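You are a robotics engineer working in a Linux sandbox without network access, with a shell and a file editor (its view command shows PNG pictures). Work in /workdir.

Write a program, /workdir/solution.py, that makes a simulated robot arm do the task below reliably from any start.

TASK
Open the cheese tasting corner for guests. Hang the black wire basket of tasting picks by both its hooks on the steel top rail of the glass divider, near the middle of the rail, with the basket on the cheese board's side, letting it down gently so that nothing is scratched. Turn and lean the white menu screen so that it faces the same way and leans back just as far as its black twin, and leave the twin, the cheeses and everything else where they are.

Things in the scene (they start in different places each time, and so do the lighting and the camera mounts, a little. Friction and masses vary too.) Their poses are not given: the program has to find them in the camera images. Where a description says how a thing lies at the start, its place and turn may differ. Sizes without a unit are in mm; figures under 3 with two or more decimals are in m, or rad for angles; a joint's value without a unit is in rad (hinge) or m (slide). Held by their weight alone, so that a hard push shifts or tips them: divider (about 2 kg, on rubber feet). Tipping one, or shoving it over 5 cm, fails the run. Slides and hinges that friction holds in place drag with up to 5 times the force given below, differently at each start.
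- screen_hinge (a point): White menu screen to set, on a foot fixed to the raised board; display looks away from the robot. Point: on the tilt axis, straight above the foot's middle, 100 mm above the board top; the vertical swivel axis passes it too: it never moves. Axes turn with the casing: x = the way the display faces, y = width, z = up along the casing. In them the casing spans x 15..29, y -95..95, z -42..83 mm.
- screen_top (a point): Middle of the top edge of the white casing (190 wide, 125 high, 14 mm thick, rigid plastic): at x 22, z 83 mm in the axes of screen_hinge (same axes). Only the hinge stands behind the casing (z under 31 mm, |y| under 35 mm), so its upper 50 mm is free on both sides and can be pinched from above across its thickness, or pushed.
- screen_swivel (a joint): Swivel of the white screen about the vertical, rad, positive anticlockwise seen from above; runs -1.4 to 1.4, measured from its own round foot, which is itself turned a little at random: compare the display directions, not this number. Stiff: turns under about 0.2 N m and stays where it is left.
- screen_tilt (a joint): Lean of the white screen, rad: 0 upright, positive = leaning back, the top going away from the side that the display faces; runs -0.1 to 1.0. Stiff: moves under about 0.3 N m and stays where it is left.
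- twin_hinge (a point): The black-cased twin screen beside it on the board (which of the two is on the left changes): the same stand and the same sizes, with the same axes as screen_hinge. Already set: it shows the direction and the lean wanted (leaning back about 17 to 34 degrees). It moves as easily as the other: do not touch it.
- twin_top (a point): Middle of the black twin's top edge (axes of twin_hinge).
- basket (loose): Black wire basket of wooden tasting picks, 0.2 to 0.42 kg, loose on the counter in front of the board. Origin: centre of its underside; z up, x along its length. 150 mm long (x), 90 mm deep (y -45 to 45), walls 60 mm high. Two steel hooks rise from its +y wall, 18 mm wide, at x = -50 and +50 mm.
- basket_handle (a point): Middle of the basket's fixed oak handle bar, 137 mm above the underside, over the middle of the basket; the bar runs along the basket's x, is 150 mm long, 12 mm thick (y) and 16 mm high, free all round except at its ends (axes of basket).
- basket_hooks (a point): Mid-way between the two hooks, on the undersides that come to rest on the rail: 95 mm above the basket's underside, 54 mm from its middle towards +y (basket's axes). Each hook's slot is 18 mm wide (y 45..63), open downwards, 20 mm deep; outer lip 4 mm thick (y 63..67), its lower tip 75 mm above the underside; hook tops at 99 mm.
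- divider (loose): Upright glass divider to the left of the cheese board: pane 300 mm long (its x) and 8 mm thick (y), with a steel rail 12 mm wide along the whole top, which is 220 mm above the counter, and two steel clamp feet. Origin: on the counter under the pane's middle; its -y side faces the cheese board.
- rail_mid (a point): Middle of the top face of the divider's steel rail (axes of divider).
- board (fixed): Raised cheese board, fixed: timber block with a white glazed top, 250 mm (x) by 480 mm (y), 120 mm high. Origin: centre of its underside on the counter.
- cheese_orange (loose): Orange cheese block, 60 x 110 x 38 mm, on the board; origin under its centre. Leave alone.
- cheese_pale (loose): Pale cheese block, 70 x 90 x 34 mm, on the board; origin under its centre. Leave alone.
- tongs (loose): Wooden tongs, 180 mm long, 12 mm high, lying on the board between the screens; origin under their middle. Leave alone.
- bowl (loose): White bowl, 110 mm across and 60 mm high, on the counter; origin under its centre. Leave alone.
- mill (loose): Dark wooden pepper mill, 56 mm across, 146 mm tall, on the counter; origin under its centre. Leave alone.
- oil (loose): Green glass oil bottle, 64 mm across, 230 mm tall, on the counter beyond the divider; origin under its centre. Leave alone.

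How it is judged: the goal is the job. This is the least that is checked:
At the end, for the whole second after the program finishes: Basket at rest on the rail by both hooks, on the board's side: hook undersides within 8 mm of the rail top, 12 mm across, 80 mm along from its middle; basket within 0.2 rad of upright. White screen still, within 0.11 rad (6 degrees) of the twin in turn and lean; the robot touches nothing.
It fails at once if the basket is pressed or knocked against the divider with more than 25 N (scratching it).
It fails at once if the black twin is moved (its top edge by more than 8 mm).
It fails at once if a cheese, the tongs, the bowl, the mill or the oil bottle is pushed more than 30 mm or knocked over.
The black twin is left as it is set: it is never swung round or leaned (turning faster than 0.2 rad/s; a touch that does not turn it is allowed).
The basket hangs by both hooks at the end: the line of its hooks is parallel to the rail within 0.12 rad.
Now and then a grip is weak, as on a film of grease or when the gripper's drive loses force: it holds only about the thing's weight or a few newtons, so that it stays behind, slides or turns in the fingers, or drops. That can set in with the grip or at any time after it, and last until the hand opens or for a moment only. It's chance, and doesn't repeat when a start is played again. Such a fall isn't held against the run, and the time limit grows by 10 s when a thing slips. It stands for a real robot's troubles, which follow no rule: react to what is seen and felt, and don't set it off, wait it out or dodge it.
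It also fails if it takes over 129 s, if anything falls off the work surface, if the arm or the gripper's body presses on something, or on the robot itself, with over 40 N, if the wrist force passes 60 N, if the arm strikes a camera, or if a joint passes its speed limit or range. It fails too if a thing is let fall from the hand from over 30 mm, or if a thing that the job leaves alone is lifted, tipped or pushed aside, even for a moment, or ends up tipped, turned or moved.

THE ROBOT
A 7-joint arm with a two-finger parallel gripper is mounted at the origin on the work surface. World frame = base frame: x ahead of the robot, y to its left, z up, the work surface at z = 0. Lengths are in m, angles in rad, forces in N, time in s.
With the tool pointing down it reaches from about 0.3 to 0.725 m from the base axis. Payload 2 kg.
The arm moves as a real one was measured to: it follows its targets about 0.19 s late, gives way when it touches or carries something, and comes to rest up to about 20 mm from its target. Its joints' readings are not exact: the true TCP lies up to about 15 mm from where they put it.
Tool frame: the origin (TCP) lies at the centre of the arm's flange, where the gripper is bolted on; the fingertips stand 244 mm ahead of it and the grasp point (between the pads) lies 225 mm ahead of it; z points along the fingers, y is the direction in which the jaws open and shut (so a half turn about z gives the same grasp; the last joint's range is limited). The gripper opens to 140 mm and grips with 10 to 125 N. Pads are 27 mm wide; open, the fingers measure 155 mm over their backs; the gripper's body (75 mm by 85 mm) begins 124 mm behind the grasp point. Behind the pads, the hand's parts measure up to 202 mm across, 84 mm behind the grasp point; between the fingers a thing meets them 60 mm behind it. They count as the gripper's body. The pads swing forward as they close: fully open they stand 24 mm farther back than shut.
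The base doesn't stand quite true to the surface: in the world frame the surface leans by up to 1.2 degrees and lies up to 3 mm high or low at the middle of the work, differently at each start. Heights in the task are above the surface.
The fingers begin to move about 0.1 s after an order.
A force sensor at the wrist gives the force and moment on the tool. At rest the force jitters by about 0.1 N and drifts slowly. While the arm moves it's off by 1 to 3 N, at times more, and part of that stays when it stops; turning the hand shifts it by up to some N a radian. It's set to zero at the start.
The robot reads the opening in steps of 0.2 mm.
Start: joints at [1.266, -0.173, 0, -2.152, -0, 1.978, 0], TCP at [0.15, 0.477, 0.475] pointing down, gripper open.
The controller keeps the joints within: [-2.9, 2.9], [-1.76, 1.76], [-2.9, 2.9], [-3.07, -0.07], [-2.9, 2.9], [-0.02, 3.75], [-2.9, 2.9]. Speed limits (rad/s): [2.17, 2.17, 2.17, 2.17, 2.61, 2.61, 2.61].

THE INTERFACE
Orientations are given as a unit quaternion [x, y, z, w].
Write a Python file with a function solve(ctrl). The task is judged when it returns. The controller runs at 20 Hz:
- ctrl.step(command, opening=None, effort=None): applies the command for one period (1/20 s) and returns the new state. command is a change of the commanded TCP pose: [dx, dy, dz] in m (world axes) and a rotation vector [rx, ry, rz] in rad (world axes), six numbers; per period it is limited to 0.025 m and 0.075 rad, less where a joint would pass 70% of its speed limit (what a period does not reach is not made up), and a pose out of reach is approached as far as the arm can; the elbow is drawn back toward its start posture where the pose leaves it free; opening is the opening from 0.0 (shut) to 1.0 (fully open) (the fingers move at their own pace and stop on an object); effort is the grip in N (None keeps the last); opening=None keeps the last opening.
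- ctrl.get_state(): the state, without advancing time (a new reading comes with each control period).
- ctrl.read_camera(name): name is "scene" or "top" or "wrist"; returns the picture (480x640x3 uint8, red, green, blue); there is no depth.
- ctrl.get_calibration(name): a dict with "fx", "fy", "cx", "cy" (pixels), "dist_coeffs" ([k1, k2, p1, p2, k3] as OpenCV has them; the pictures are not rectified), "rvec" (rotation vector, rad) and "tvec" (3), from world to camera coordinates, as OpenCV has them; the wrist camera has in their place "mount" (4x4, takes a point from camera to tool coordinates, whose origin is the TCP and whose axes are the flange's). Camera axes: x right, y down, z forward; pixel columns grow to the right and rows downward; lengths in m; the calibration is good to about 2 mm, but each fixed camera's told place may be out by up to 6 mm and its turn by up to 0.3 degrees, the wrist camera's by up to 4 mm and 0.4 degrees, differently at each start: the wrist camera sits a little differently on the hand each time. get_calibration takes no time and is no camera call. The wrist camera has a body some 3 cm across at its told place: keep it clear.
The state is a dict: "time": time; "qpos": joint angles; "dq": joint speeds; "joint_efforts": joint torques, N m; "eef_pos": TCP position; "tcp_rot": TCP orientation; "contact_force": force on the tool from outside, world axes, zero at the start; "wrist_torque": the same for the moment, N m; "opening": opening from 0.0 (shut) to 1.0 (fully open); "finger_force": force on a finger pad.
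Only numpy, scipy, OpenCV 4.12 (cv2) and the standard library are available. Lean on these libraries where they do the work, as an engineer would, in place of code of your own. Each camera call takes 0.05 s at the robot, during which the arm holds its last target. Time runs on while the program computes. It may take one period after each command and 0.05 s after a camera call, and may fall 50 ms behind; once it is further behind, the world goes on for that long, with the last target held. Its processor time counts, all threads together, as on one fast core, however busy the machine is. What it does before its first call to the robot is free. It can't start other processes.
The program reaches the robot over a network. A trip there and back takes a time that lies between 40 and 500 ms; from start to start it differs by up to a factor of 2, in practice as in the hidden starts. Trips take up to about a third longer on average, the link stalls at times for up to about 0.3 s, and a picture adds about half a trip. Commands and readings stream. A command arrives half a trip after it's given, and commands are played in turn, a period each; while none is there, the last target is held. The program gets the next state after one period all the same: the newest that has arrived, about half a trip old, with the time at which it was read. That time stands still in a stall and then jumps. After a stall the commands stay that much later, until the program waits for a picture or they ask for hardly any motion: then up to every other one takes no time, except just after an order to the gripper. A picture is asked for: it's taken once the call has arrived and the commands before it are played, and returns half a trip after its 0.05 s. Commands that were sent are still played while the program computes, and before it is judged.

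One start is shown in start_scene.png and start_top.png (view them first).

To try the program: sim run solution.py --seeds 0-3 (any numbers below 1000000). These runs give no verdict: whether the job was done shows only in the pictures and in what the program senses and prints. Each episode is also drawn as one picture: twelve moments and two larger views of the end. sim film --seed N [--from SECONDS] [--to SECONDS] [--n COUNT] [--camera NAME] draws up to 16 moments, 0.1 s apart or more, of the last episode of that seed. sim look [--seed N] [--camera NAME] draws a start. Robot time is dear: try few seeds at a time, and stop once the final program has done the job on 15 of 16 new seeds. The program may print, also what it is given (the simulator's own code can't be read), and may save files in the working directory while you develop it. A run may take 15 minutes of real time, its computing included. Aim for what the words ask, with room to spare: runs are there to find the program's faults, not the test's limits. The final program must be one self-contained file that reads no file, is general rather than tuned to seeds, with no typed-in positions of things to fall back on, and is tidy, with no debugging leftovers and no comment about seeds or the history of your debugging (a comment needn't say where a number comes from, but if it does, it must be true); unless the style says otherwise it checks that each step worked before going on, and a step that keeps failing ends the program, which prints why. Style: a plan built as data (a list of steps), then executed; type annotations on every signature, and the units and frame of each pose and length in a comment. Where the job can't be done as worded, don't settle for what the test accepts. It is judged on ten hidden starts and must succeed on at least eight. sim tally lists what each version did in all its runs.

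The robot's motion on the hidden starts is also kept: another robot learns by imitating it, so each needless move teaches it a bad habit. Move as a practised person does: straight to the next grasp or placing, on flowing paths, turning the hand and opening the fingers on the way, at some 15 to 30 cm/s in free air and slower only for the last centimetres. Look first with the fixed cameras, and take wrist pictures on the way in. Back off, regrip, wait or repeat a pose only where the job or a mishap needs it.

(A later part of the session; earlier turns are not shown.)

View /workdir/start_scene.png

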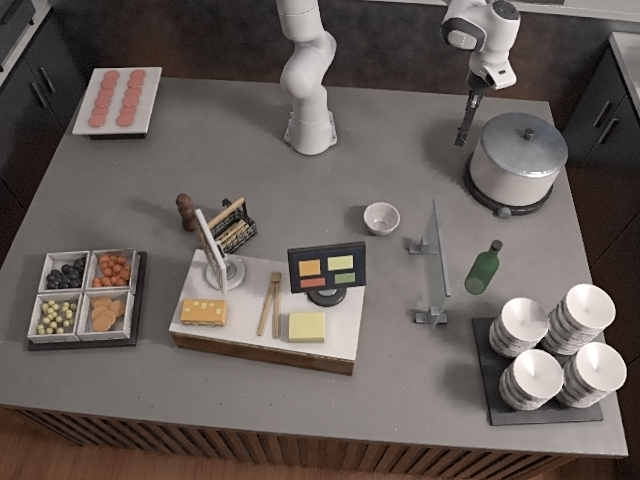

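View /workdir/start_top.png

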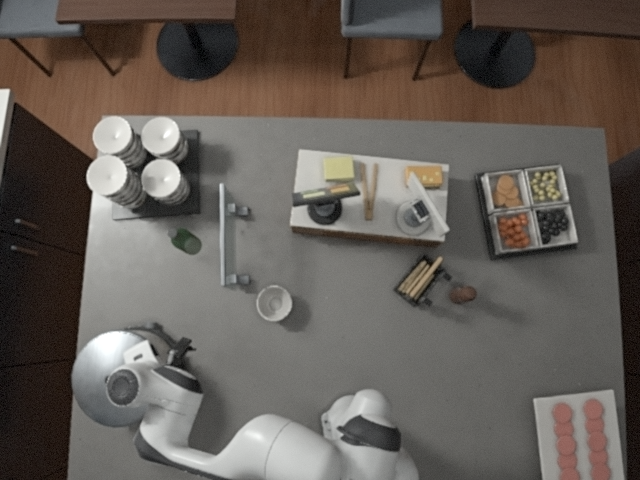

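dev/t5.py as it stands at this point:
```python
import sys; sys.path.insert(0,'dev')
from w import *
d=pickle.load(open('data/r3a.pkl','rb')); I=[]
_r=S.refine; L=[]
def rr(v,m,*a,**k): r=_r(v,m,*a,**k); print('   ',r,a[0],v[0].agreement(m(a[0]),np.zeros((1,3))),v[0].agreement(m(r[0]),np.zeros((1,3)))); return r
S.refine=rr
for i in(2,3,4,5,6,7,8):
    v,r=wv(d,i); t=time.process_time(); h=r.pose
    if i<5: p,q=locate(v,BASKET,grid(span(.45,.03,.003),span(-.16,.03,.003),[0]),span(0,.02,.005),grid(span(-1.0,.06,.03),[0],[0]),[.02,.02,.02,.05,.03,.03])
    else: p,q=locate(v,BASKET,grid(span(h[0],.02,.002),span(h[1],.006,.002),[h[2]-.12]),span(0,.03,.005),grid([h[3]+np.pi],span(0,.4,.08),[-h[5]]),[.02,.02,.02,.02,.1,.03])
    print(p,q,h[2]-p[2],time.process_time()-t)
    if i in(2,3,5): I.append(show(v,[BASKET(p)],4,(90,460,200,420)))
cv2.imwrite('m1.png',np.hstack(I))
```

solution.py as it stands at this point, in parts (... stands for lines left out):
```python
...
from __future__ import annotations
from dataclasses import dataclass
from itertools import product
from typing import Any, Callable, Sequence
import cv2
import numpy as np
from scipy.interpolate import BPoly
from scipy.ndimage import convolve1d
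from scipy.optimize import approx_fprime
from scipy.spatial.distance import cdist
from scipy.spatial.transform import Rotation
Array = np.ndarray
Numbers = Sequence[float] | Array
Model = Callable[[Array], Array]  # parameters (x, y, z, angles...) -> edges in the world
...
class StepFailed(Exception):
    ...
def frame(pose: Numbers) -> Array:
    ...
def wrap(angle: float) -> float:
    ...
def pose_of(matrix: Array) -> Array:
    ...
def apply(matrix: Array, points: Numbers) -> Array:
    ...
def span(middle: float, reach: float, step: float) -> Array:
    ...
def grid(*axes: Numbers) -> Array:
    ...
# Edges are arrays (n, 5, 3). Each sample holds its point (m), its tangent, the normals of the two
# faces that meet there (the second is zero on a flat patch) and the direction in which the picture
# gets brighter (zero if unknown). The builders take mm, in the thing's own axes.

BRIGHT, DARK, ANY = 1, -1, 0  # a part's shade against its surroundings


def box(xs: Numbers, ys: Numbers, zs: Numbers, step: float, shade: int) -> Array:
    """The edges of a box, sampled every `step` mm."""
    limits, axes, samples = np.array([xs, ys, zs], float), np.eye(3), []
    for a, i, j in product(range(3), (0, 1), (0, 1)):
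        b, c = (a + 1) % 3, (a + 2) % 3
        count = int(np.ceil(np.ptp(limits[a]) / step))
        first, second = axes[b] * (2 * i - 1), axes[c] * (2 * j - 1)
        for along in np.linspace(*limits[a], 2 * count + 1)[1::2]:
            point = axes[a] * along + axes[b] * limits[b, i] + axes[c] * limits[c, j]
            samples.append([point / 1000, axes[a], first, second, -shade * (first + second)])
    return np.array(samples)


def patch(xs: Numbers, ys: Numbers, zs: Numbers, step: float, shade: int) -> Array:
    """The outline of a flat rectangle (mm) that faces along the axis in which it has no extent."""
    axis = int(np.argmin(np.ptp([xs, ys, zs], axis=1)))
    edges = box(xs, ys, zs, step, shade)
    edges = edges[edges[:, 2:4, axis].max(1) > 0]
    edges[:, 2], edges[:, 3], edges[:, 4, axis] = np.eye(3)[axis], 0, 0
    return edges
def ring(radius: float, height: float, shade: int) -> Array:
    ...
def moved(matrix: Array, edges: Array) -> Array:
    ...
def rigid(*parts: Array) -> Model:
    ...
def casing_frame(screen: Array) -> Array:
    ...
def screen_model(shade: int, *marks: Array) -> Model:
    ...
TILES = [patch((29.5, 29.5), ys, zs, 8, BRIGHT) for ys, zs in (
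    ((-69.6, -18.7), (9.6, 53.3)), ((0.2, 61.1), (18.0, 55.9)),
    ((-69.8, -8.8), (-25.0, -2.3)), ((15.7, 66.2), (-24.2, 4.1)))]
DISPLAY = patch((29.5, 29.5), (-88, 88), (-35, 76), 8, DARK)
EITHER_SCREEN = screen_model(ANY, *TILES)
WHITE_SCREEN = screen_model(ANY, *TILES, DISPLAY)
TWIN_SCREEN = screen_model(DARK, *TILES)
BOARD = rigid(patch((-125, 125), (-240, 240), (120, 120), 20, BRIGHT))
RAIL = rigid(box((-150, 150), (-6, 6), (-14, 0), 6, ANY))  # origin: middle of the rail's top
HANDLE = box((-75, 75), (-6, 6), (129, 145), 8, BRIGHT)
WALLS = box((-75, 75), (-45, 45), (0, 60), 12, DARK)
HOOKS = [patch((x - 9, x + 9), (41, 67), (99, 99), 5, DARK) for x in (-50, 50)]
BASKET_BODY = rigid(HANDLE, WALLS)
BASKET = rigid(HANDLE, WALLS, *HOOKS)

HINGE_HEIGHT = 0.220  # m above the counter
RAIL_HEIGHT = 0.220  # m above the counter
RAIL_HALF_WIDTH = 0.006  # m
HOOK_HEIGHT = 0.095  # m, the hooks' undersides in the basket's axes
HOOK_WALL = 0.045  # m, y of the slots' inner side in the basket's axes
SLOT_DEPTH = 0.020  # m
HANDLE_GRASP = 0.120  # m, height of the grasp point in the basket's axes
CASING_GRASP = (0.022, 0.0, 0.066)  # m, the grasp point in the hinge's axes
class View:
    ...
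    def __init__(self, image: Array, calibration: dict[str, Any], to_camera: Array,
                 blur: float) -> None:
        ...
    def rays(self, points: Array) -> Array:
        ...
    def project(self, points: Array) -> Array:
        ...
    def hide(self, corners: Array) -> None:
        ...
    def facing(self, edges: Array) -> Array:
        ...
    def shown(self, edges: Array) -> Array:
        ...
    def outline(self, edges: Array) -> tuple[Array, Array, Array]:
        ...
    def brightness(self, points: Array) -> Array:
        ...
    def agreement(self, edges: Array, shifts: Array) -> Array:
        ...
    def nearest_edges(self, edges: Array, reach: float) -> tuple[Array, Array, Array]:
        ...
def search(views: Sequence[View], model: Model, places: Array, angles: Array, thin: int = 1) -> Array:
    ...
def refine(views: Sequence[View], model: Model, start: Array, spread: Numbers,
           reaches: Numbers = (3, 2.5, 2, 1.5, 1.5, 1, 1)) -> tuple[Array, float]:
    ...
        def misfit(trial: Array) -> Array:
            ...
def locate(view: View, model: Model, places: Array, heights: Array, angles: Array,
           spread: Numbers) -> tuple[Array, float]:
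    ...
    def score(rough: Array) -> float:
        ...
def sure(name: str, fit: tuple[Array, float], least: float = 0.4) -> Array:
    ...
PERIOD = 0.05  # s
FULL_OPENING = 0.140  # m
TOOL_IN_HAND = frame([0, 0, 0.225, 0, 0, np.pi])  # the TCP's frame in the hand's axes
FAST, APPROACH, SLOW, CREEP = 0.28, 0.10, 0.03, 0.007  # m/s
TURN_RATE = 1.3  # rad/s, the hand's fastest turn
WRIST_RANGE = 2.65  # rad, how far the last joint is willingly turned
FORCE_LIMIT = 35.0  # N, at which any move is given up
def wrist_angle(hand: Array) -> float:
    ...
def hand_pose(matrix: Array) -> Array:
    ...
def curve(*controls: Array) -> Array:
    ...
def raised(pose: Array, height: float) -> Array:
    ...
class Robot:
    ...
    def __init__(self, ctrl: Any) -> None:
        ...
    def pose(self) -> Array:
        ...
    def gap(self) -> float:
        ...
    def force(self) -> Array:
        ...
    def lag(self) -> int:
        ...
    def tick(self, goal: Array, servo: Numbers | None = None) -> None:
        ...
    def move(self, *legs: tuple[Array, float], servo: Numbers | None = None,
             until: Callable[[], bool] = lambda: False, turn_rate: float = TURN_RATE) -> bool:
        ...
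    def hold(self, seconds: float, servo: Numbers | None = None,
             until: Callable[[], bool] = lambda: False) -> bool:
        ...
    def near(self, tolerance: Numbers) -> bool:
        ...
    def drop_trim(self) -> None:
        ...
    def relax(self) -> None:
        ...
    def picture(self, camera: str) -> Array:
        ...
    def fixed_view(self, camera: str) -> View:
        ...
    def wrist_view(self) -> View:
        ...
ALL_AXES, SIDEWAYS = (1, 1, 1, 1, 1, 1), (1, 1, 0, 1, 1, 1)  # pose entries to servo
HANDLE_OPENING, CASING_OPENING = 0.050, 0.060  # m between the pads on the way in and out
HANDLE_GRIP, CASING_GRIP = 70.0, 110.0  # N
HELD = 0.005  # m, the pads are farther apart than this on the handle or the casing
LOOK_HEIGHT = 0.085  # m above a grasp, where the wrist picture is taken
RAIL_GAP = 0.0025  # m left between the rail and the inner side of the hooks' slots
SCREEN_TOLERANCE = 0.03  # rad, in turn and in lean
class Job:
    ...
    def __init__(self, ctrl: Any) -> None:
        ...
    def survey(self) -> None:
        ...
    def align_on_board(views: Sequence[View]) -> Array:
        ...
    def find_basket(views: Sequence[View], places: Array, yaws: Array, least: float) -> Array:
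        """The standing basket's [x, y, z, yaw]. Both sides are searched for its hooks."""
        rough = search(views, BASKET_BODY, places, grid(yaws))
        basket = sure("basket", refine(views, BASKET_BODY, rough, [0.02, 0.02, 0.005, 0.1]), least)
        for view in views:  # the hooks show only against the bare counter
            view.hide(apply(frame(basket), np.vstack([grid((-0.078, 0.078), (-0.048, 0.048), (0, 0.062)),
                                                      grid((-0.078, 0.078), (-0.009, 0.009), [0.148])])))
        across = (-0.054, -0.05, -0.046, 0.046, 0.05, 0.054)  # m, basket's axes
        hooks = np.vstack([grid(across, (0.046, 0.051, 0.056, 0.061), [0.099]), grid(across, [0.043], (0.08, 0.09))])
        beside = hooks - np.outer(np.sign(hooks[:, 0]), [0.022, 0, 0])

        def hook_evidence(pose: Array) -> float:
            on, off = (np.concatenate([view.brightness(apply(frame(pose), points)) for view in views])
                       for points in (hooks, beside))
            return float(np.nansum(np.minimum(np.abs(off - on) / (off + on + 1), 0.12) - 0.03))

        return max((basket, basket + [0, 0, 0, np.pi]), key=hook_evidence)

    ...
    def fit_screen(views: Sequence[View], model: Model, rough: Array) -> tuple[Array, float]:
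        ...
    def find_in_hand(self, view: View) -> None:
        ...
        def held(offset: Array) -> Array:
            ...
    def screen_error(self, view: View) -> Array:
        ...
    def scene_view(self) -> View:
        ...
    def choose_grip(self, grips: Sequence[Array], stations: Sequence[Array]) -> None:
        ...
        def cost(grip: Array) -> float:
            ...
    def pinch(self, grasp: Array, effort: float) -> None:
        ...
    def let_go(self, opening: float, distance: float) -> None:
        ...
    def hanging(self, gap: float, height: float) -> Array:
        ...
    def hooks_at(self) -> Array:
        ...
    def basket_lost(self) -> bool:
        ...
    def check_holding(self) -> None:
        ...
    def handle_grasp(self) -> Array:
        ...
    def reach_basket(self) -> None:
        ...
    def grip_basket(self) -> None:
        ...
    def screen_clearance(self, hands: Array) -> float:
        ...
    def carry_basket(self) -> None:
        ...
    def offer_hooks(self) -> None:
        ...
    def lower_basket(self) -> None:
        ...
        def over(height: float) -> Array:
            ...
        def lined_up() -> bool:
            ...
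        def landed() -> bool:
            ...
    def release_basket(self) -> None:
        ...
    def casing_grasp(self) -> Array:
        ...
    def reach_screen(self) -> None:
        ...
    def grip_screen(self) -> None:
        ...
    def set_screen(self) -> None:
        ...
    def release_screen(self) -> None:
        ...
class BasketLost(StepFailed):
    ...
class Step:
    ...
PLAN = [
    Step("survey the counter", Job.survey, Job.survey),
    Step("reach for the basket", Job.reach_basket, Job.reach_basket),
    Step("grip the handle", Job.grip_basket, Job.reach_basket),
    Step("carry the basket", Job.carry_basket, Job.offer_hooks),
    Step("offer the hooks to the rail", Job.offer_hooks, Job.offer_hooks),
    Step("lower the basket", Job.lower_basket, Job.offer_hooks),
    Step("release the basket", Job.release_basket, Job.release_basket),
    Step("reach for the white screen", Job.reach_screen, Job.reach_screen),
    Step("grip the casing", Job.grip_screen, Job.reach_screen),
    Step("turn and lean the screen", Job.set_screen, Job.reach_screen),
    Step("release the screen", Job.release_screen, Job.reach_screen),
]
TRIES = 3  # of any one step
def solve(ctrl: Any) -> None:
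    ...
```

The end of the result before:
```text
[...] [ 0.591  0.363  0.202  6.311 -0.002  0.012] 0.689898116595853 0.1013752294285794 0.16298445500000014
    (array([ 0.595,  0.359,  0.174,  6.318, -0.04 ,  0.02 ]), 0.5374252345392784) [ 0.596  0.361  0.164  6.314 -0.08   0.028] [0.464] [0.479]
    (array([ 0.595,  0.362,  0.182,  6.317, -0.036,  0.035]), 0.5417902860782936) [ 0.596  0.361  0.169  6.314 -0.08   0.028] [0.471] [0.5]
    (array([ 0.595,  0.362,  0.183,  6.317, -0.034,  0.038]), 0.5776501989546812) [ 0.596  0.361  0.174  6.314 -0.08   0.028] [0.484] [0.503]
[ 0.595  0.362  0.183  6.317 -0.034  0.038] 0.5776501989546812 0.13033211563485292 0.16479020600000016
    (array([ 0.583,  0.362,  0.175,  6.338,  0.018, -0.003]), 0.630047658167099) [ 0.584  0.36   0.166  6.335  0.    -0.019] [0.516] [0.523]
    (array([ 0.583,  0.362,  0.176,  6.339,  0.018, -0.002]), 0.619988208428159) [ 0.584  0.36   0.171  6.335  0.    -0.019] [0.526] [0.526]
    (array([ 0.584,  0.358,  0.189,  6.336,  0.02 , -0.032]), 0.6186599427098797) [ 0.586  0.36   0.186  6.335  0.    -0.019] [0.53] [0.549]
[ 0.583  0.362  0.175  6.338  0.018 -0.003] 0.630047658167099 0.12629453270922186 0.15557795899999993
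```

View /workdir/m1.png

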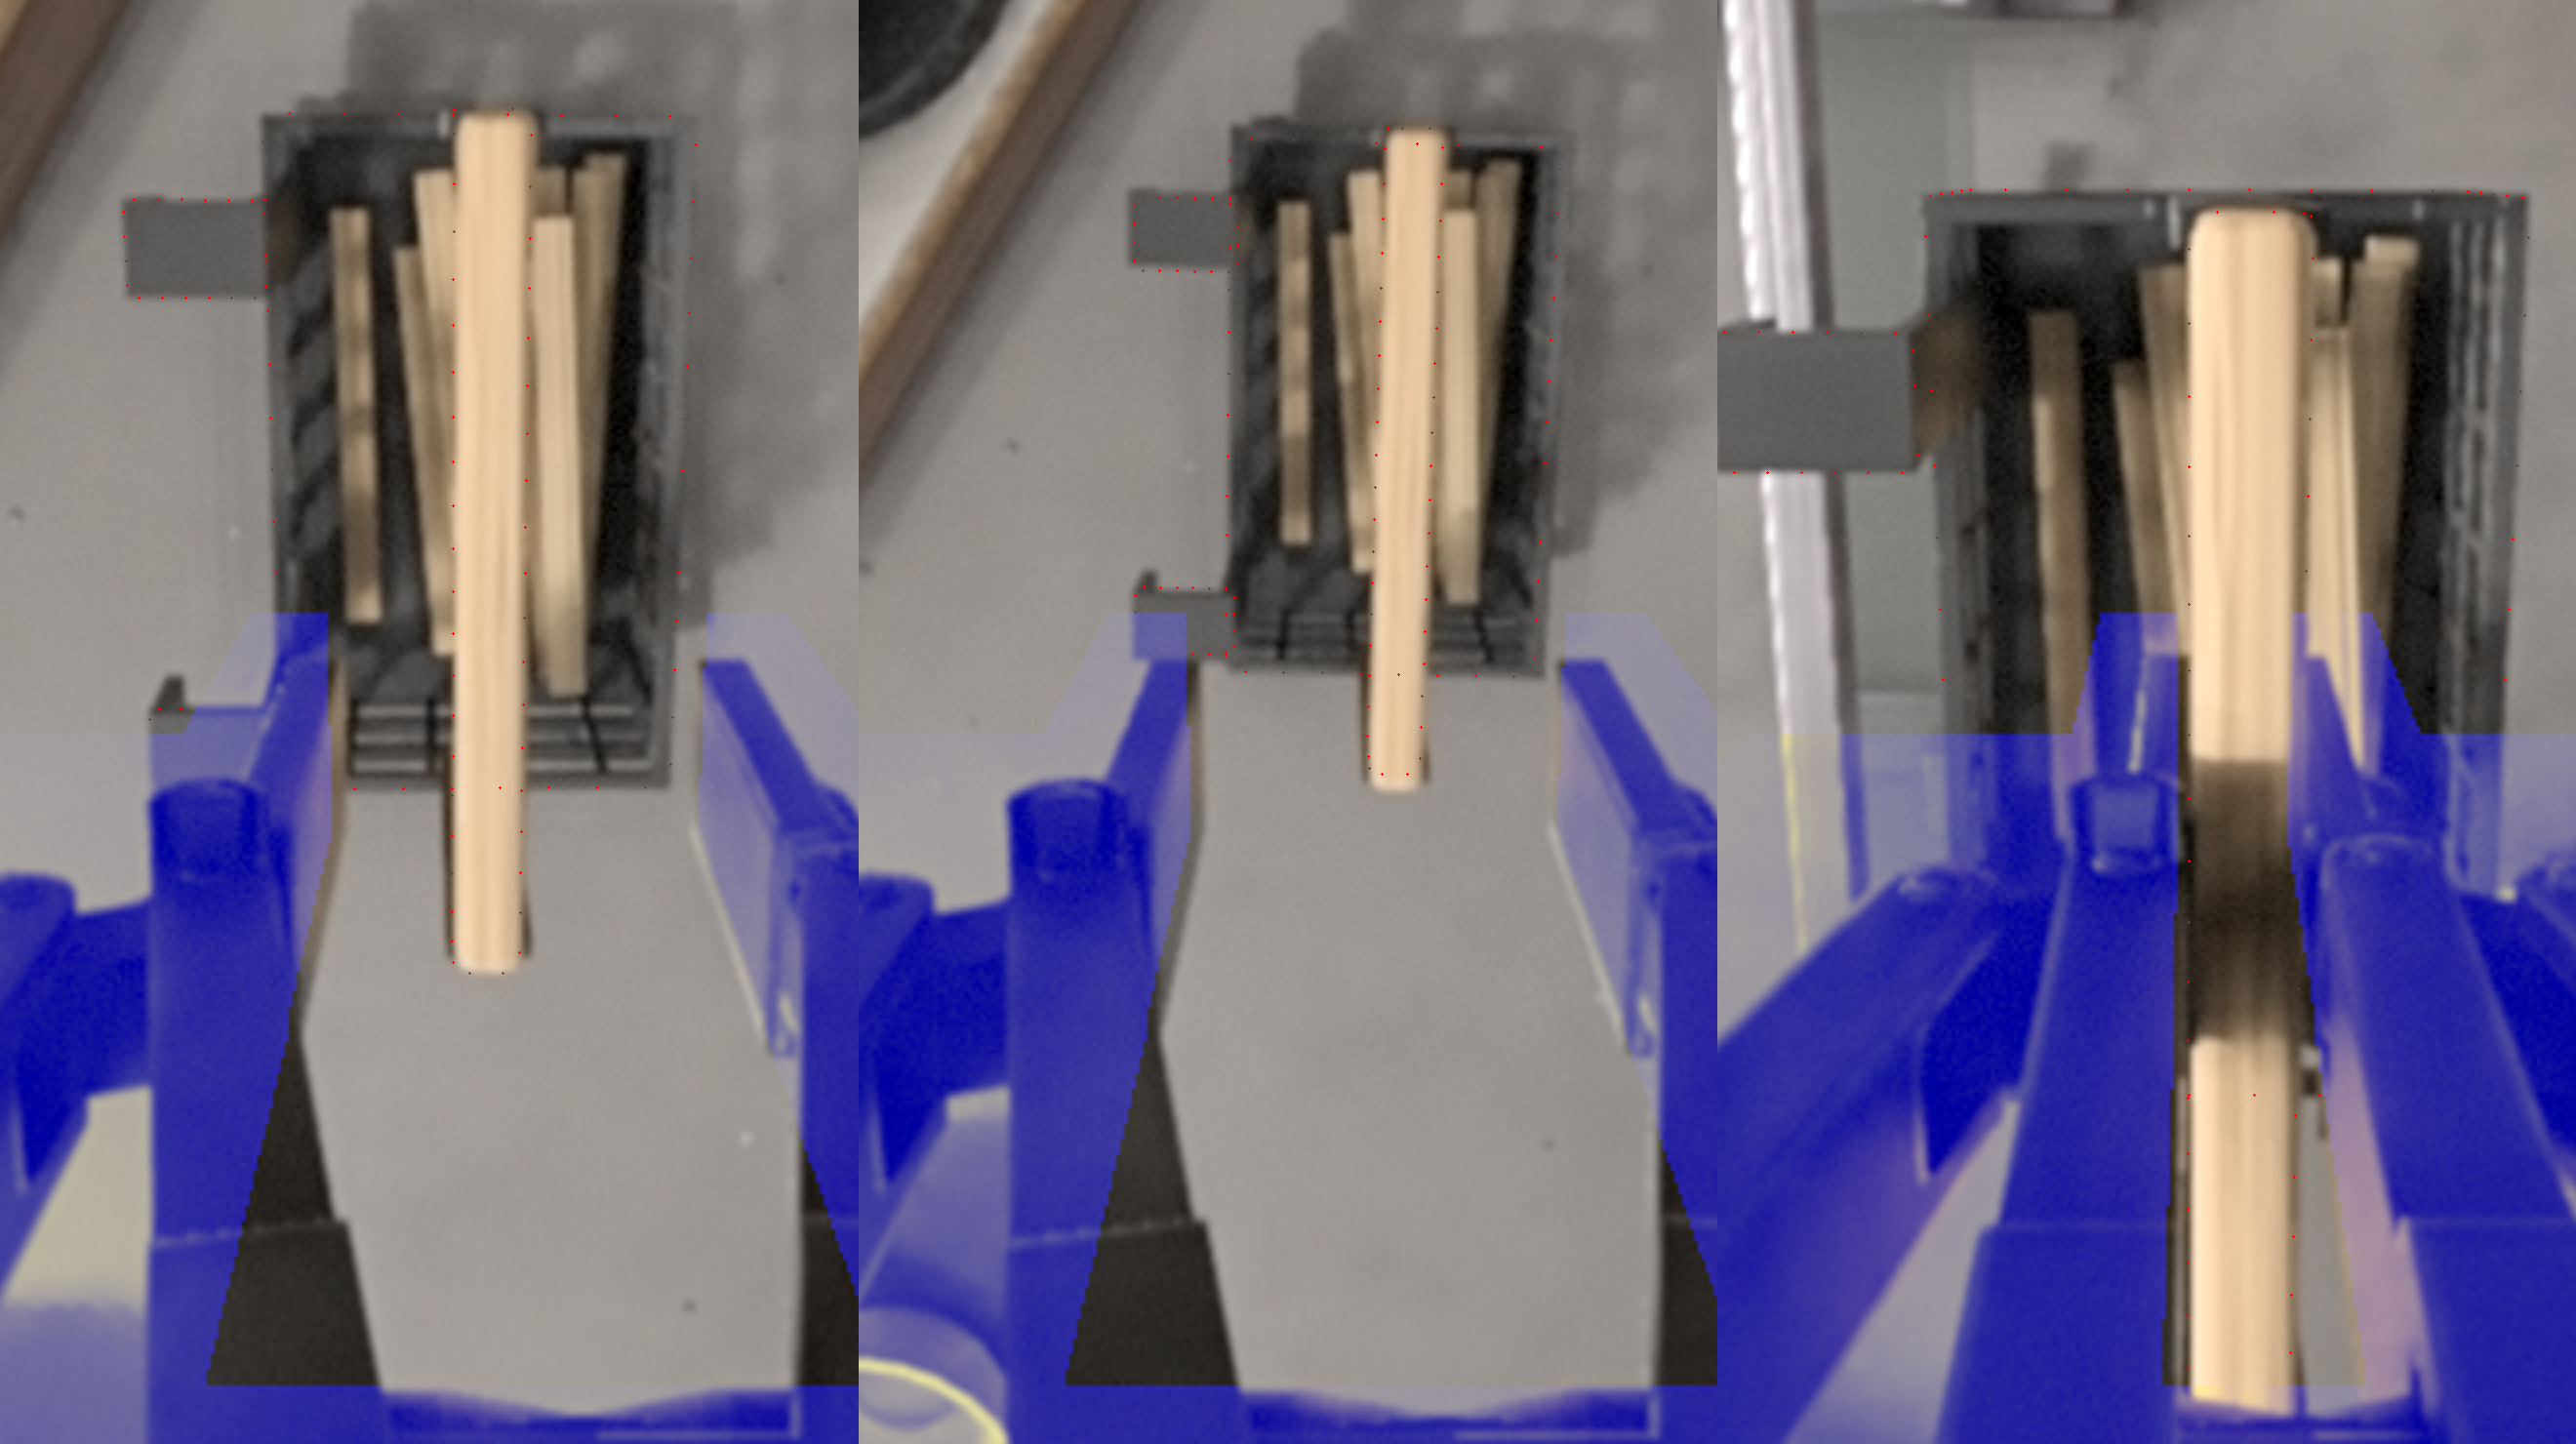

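```bash
cd /workdir; python3 - <<'E'
s=open('solution.py').read()
a=s.index("HANDLE = box("); b=s.index("HINGE_HEIGHT =")
s=s[:a]+'''BASKET_AFAR = rigid(box((-75, 75), (-6, 6), (129, 145), 8, BRIGHT),
                    box((-75, 75), (-45, 45), (0, 60), 12, DARK))
# Seen from close above: the handle, the rim, the darker floor and the hooks' tops.
BASKET = rigid(box((-75, 75), (-6, 6), (129, 145), (10, 1.5, 16), BRIGHT),
               patch((-75, 75), (-45, 45), (60, 60), 8, DARK),
               patch((-71, 71), (-42, 42), (3, 3), (8, 90, 1), DARK),
               *(hook[hook[:, 0, 1] > 0.0415] for x in (-50, 50)
                 for hook in [patch((x - 9, x + 9), (41, 67), (99, 99), 2.5, DARK)]))

'''+s[b:]
s=s.replace("np.ptp(limits[a]) / step","np.ptp(limits[a]) / np.broadcast_to(step, 3)[a]")
s=s.replace("step: float, shade: int) -> Array:\n    \"\"\"The edges of a box, sampled every `step` mm.","step: float | Numbers, shade: int) -> Array:\n    \"\"\"The edges of a box, sampled every `step` mm (one value, or one for each axis).")
s=s.replace("zs: Numbers, step: float, shade","zs: Numbers, step: float | Numbers, shade")
s=s.replace("BASKET_BODY","BASKET_AFAR")
open('solution.py','w').write(s)
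E
OMP_NUM_THREADS=1 python3 dev/t5.py
```

```text
    (array([ 0.458, -0.168,  0.   , -1.033, -0.033,  0.021]), 0.4854682783509853) [ 0.456 -0.163 -0.01  -1.06   0.     0.   ] [0.51] [0.566]
    (array([ 0.457, -0.169,  0.001, -1.023, -0.039,  0.014]), 0.6093141936906442) [ 0.453 -0.166  0.    -1.03   0.     0.   ] [0.526] [0.564]
    (array([ 0.457, -0.169,  0.001, -1.023, -0.038,  0.014]), 0.6066637812215857) [ 0.453 -0.166 -0.005 -1.03   0.     0.   ] [0.531] [0.56]
[ 0.457 -0.169  0.001 -1.023 -0.039  0.014] 0.6093141936906442 0.20409632243640424 0.308967988
    (array([ 0.457, -0.171,  0.002, -1.016, -0.04 ,  0.014]), 0.6345424644233935) [ 0.456 -0.166 -0.01  -1.03   0.     0.   ] [0.658] [0.687]
    (array([ 0.457, -0.171,  0.002, -1.016, -0.04 ,  0.014]), 0.6334155346480582) [ 0.456 -0.166 -0.005 -1.03   0.     0.   ] [0.668] [0.687]
    (array([ 0.457, -0.171,  0.002, -1.016, -0.04 ,  0.014]), 0.6365170876559927) [ 0.456 -0.166  0.    -1.03   0.     0.   ] [0.668] [0.688]
[ 0.457 -0.171  0.002 -1.016 -0.04   0.014] 0.6365170876559927 0.29342628753569766 0.35661952799999996
    (array([ 0.457, -0.17 ,  0.003, -1.013, -0.045,  0.01 ]), 0.6241308707175904) [ 0.456 -0.169  0.005 -1.     0.     0.   ] [0.495] [0.541]
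    (array([ 0.457, -0.17 ,  0.003, -1.013, -0.042,  0.01 ]), 0.621739698801279) [ 0.453 -0.166 -0.005 -1.     0.     0.   ] [0.512] [0.538]
    (array([ 0.457, -0.17 ,  0.003, -1.013, -0.042,  0.01 ]), 0.6215401100865335) [ 0.453 -0.166  0.    -1.     0.     0.   ] [0.52] [0.539]
[ 0.457 -0.17   0.003 -1.013 -0.045  0.01 ] 0.6241308707175904 0.19531715029070368 0.3840605100000003
    (array([ 0.577,  0.342,  0.197,  6.3  , -0.03 ,  0.008]), 0.6036145841701223) [ 0.581  0.342  0.188  6.3   -0.08   0.001] [0.422] [0.441]
    (array([ 0.577,  0.342,  0.197,  6.3  , -0.03 ,  0.006]), 0.595790767588322) [ 0.581  0.342  0.193  6.3   -0.08   0.001] [0.431] [0.446]
    (array([ 0.577,  0.342,  0.197,  6.3  , -0.03 ,  0.008]), 0.6043364706880114) [ 0.583  0.342  0.198  6.3   -0.08   0.001] [0.439] [0.441]
[ 0.577  0.342  0.197  6.3   -0.03   0.008] 0.6043364706880114 0.10126344297997486 0.4178151459999997
    (array([ 0.592,  0.362,  0.202,  6.313, -0.015,  0.006]), 0.6224440442888404) [ 0.6    0.363  0.203  6.313 -0.08  -0.001] [0.447] [0.48]
    (array([ 0.592,  0.362,  0.202,  6.316, -0.013, -0.007]), 0.6462396080162229) [ 0.592  0.363  0.208  6.313  0.    -0.001] [0.452] [0.487]
    (array([ 0.592,  0.363,  0.202,  6.313, -0.015,  0.007]), 0.6247851004852311) [ 0.598  0.363  0.198  6.313 -0.08  -0.001] [0.458] [0.48]
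[ 0.592  0.362  0.202  6.316 -0.013 -0.007] 0.6462396080162229 0.1018576225828065 0.4239066189999994
    (array([ 0.596,  0.361,  0.213,  6.312, -0.033,  0.037]), 0.6485916392791559) [ 0.6    0.361  0.204  6.314 -0.08   0.028] [0.415] [0.477]
    (array([ 0.596,  0.361,  0.213,  6.312, -0.033,  0.038]), 0.6476599267062021) [ 0.602  0.361  0.214  6.314 -0.08   0.028] [0.436] [0.475]
    (array([ 0.596,  0.361,  0.213,  6.312, -0.033,  0.038]), 0.6440934203776194) [ 0.6    0.361  0.209  6.314 -0.08   0.028] [0.439] [0.475]
[ 0.596  0.361  0.213  6.312 -0.033  0.037] 0.6485916392791559 0.10079000257793838 0.4457643419999995
    (array([ 0.586,  0.36 ,  0.199,  6.341,  0.013, -0.027]), 0.6502606821186434) [ 0.588  0.362  0.206  6.335  0.    -0.019] [0.45] [0.485]
    (array([ 0.586,  0.361,  0.2  ,  6.335,  0.011, -0.015]), 0.6405148269426981) [ 0.588  0.362  0.196  6.335  0.    -0.019] [0.467] [0.47]
    (array([ 0.586,  0.36 ,  0.199,  6.341,  0.013, -0.027]), 0.6513189175901172) [ 0.588  0.362  0.201  6.335  0.    -0.019] [0.473] [0.48]
[ 0.586  0.36   0.199  6.341  0.013 -0.027] 0.6513189175901172 0.10219749683386367 0.36369122099999984
```

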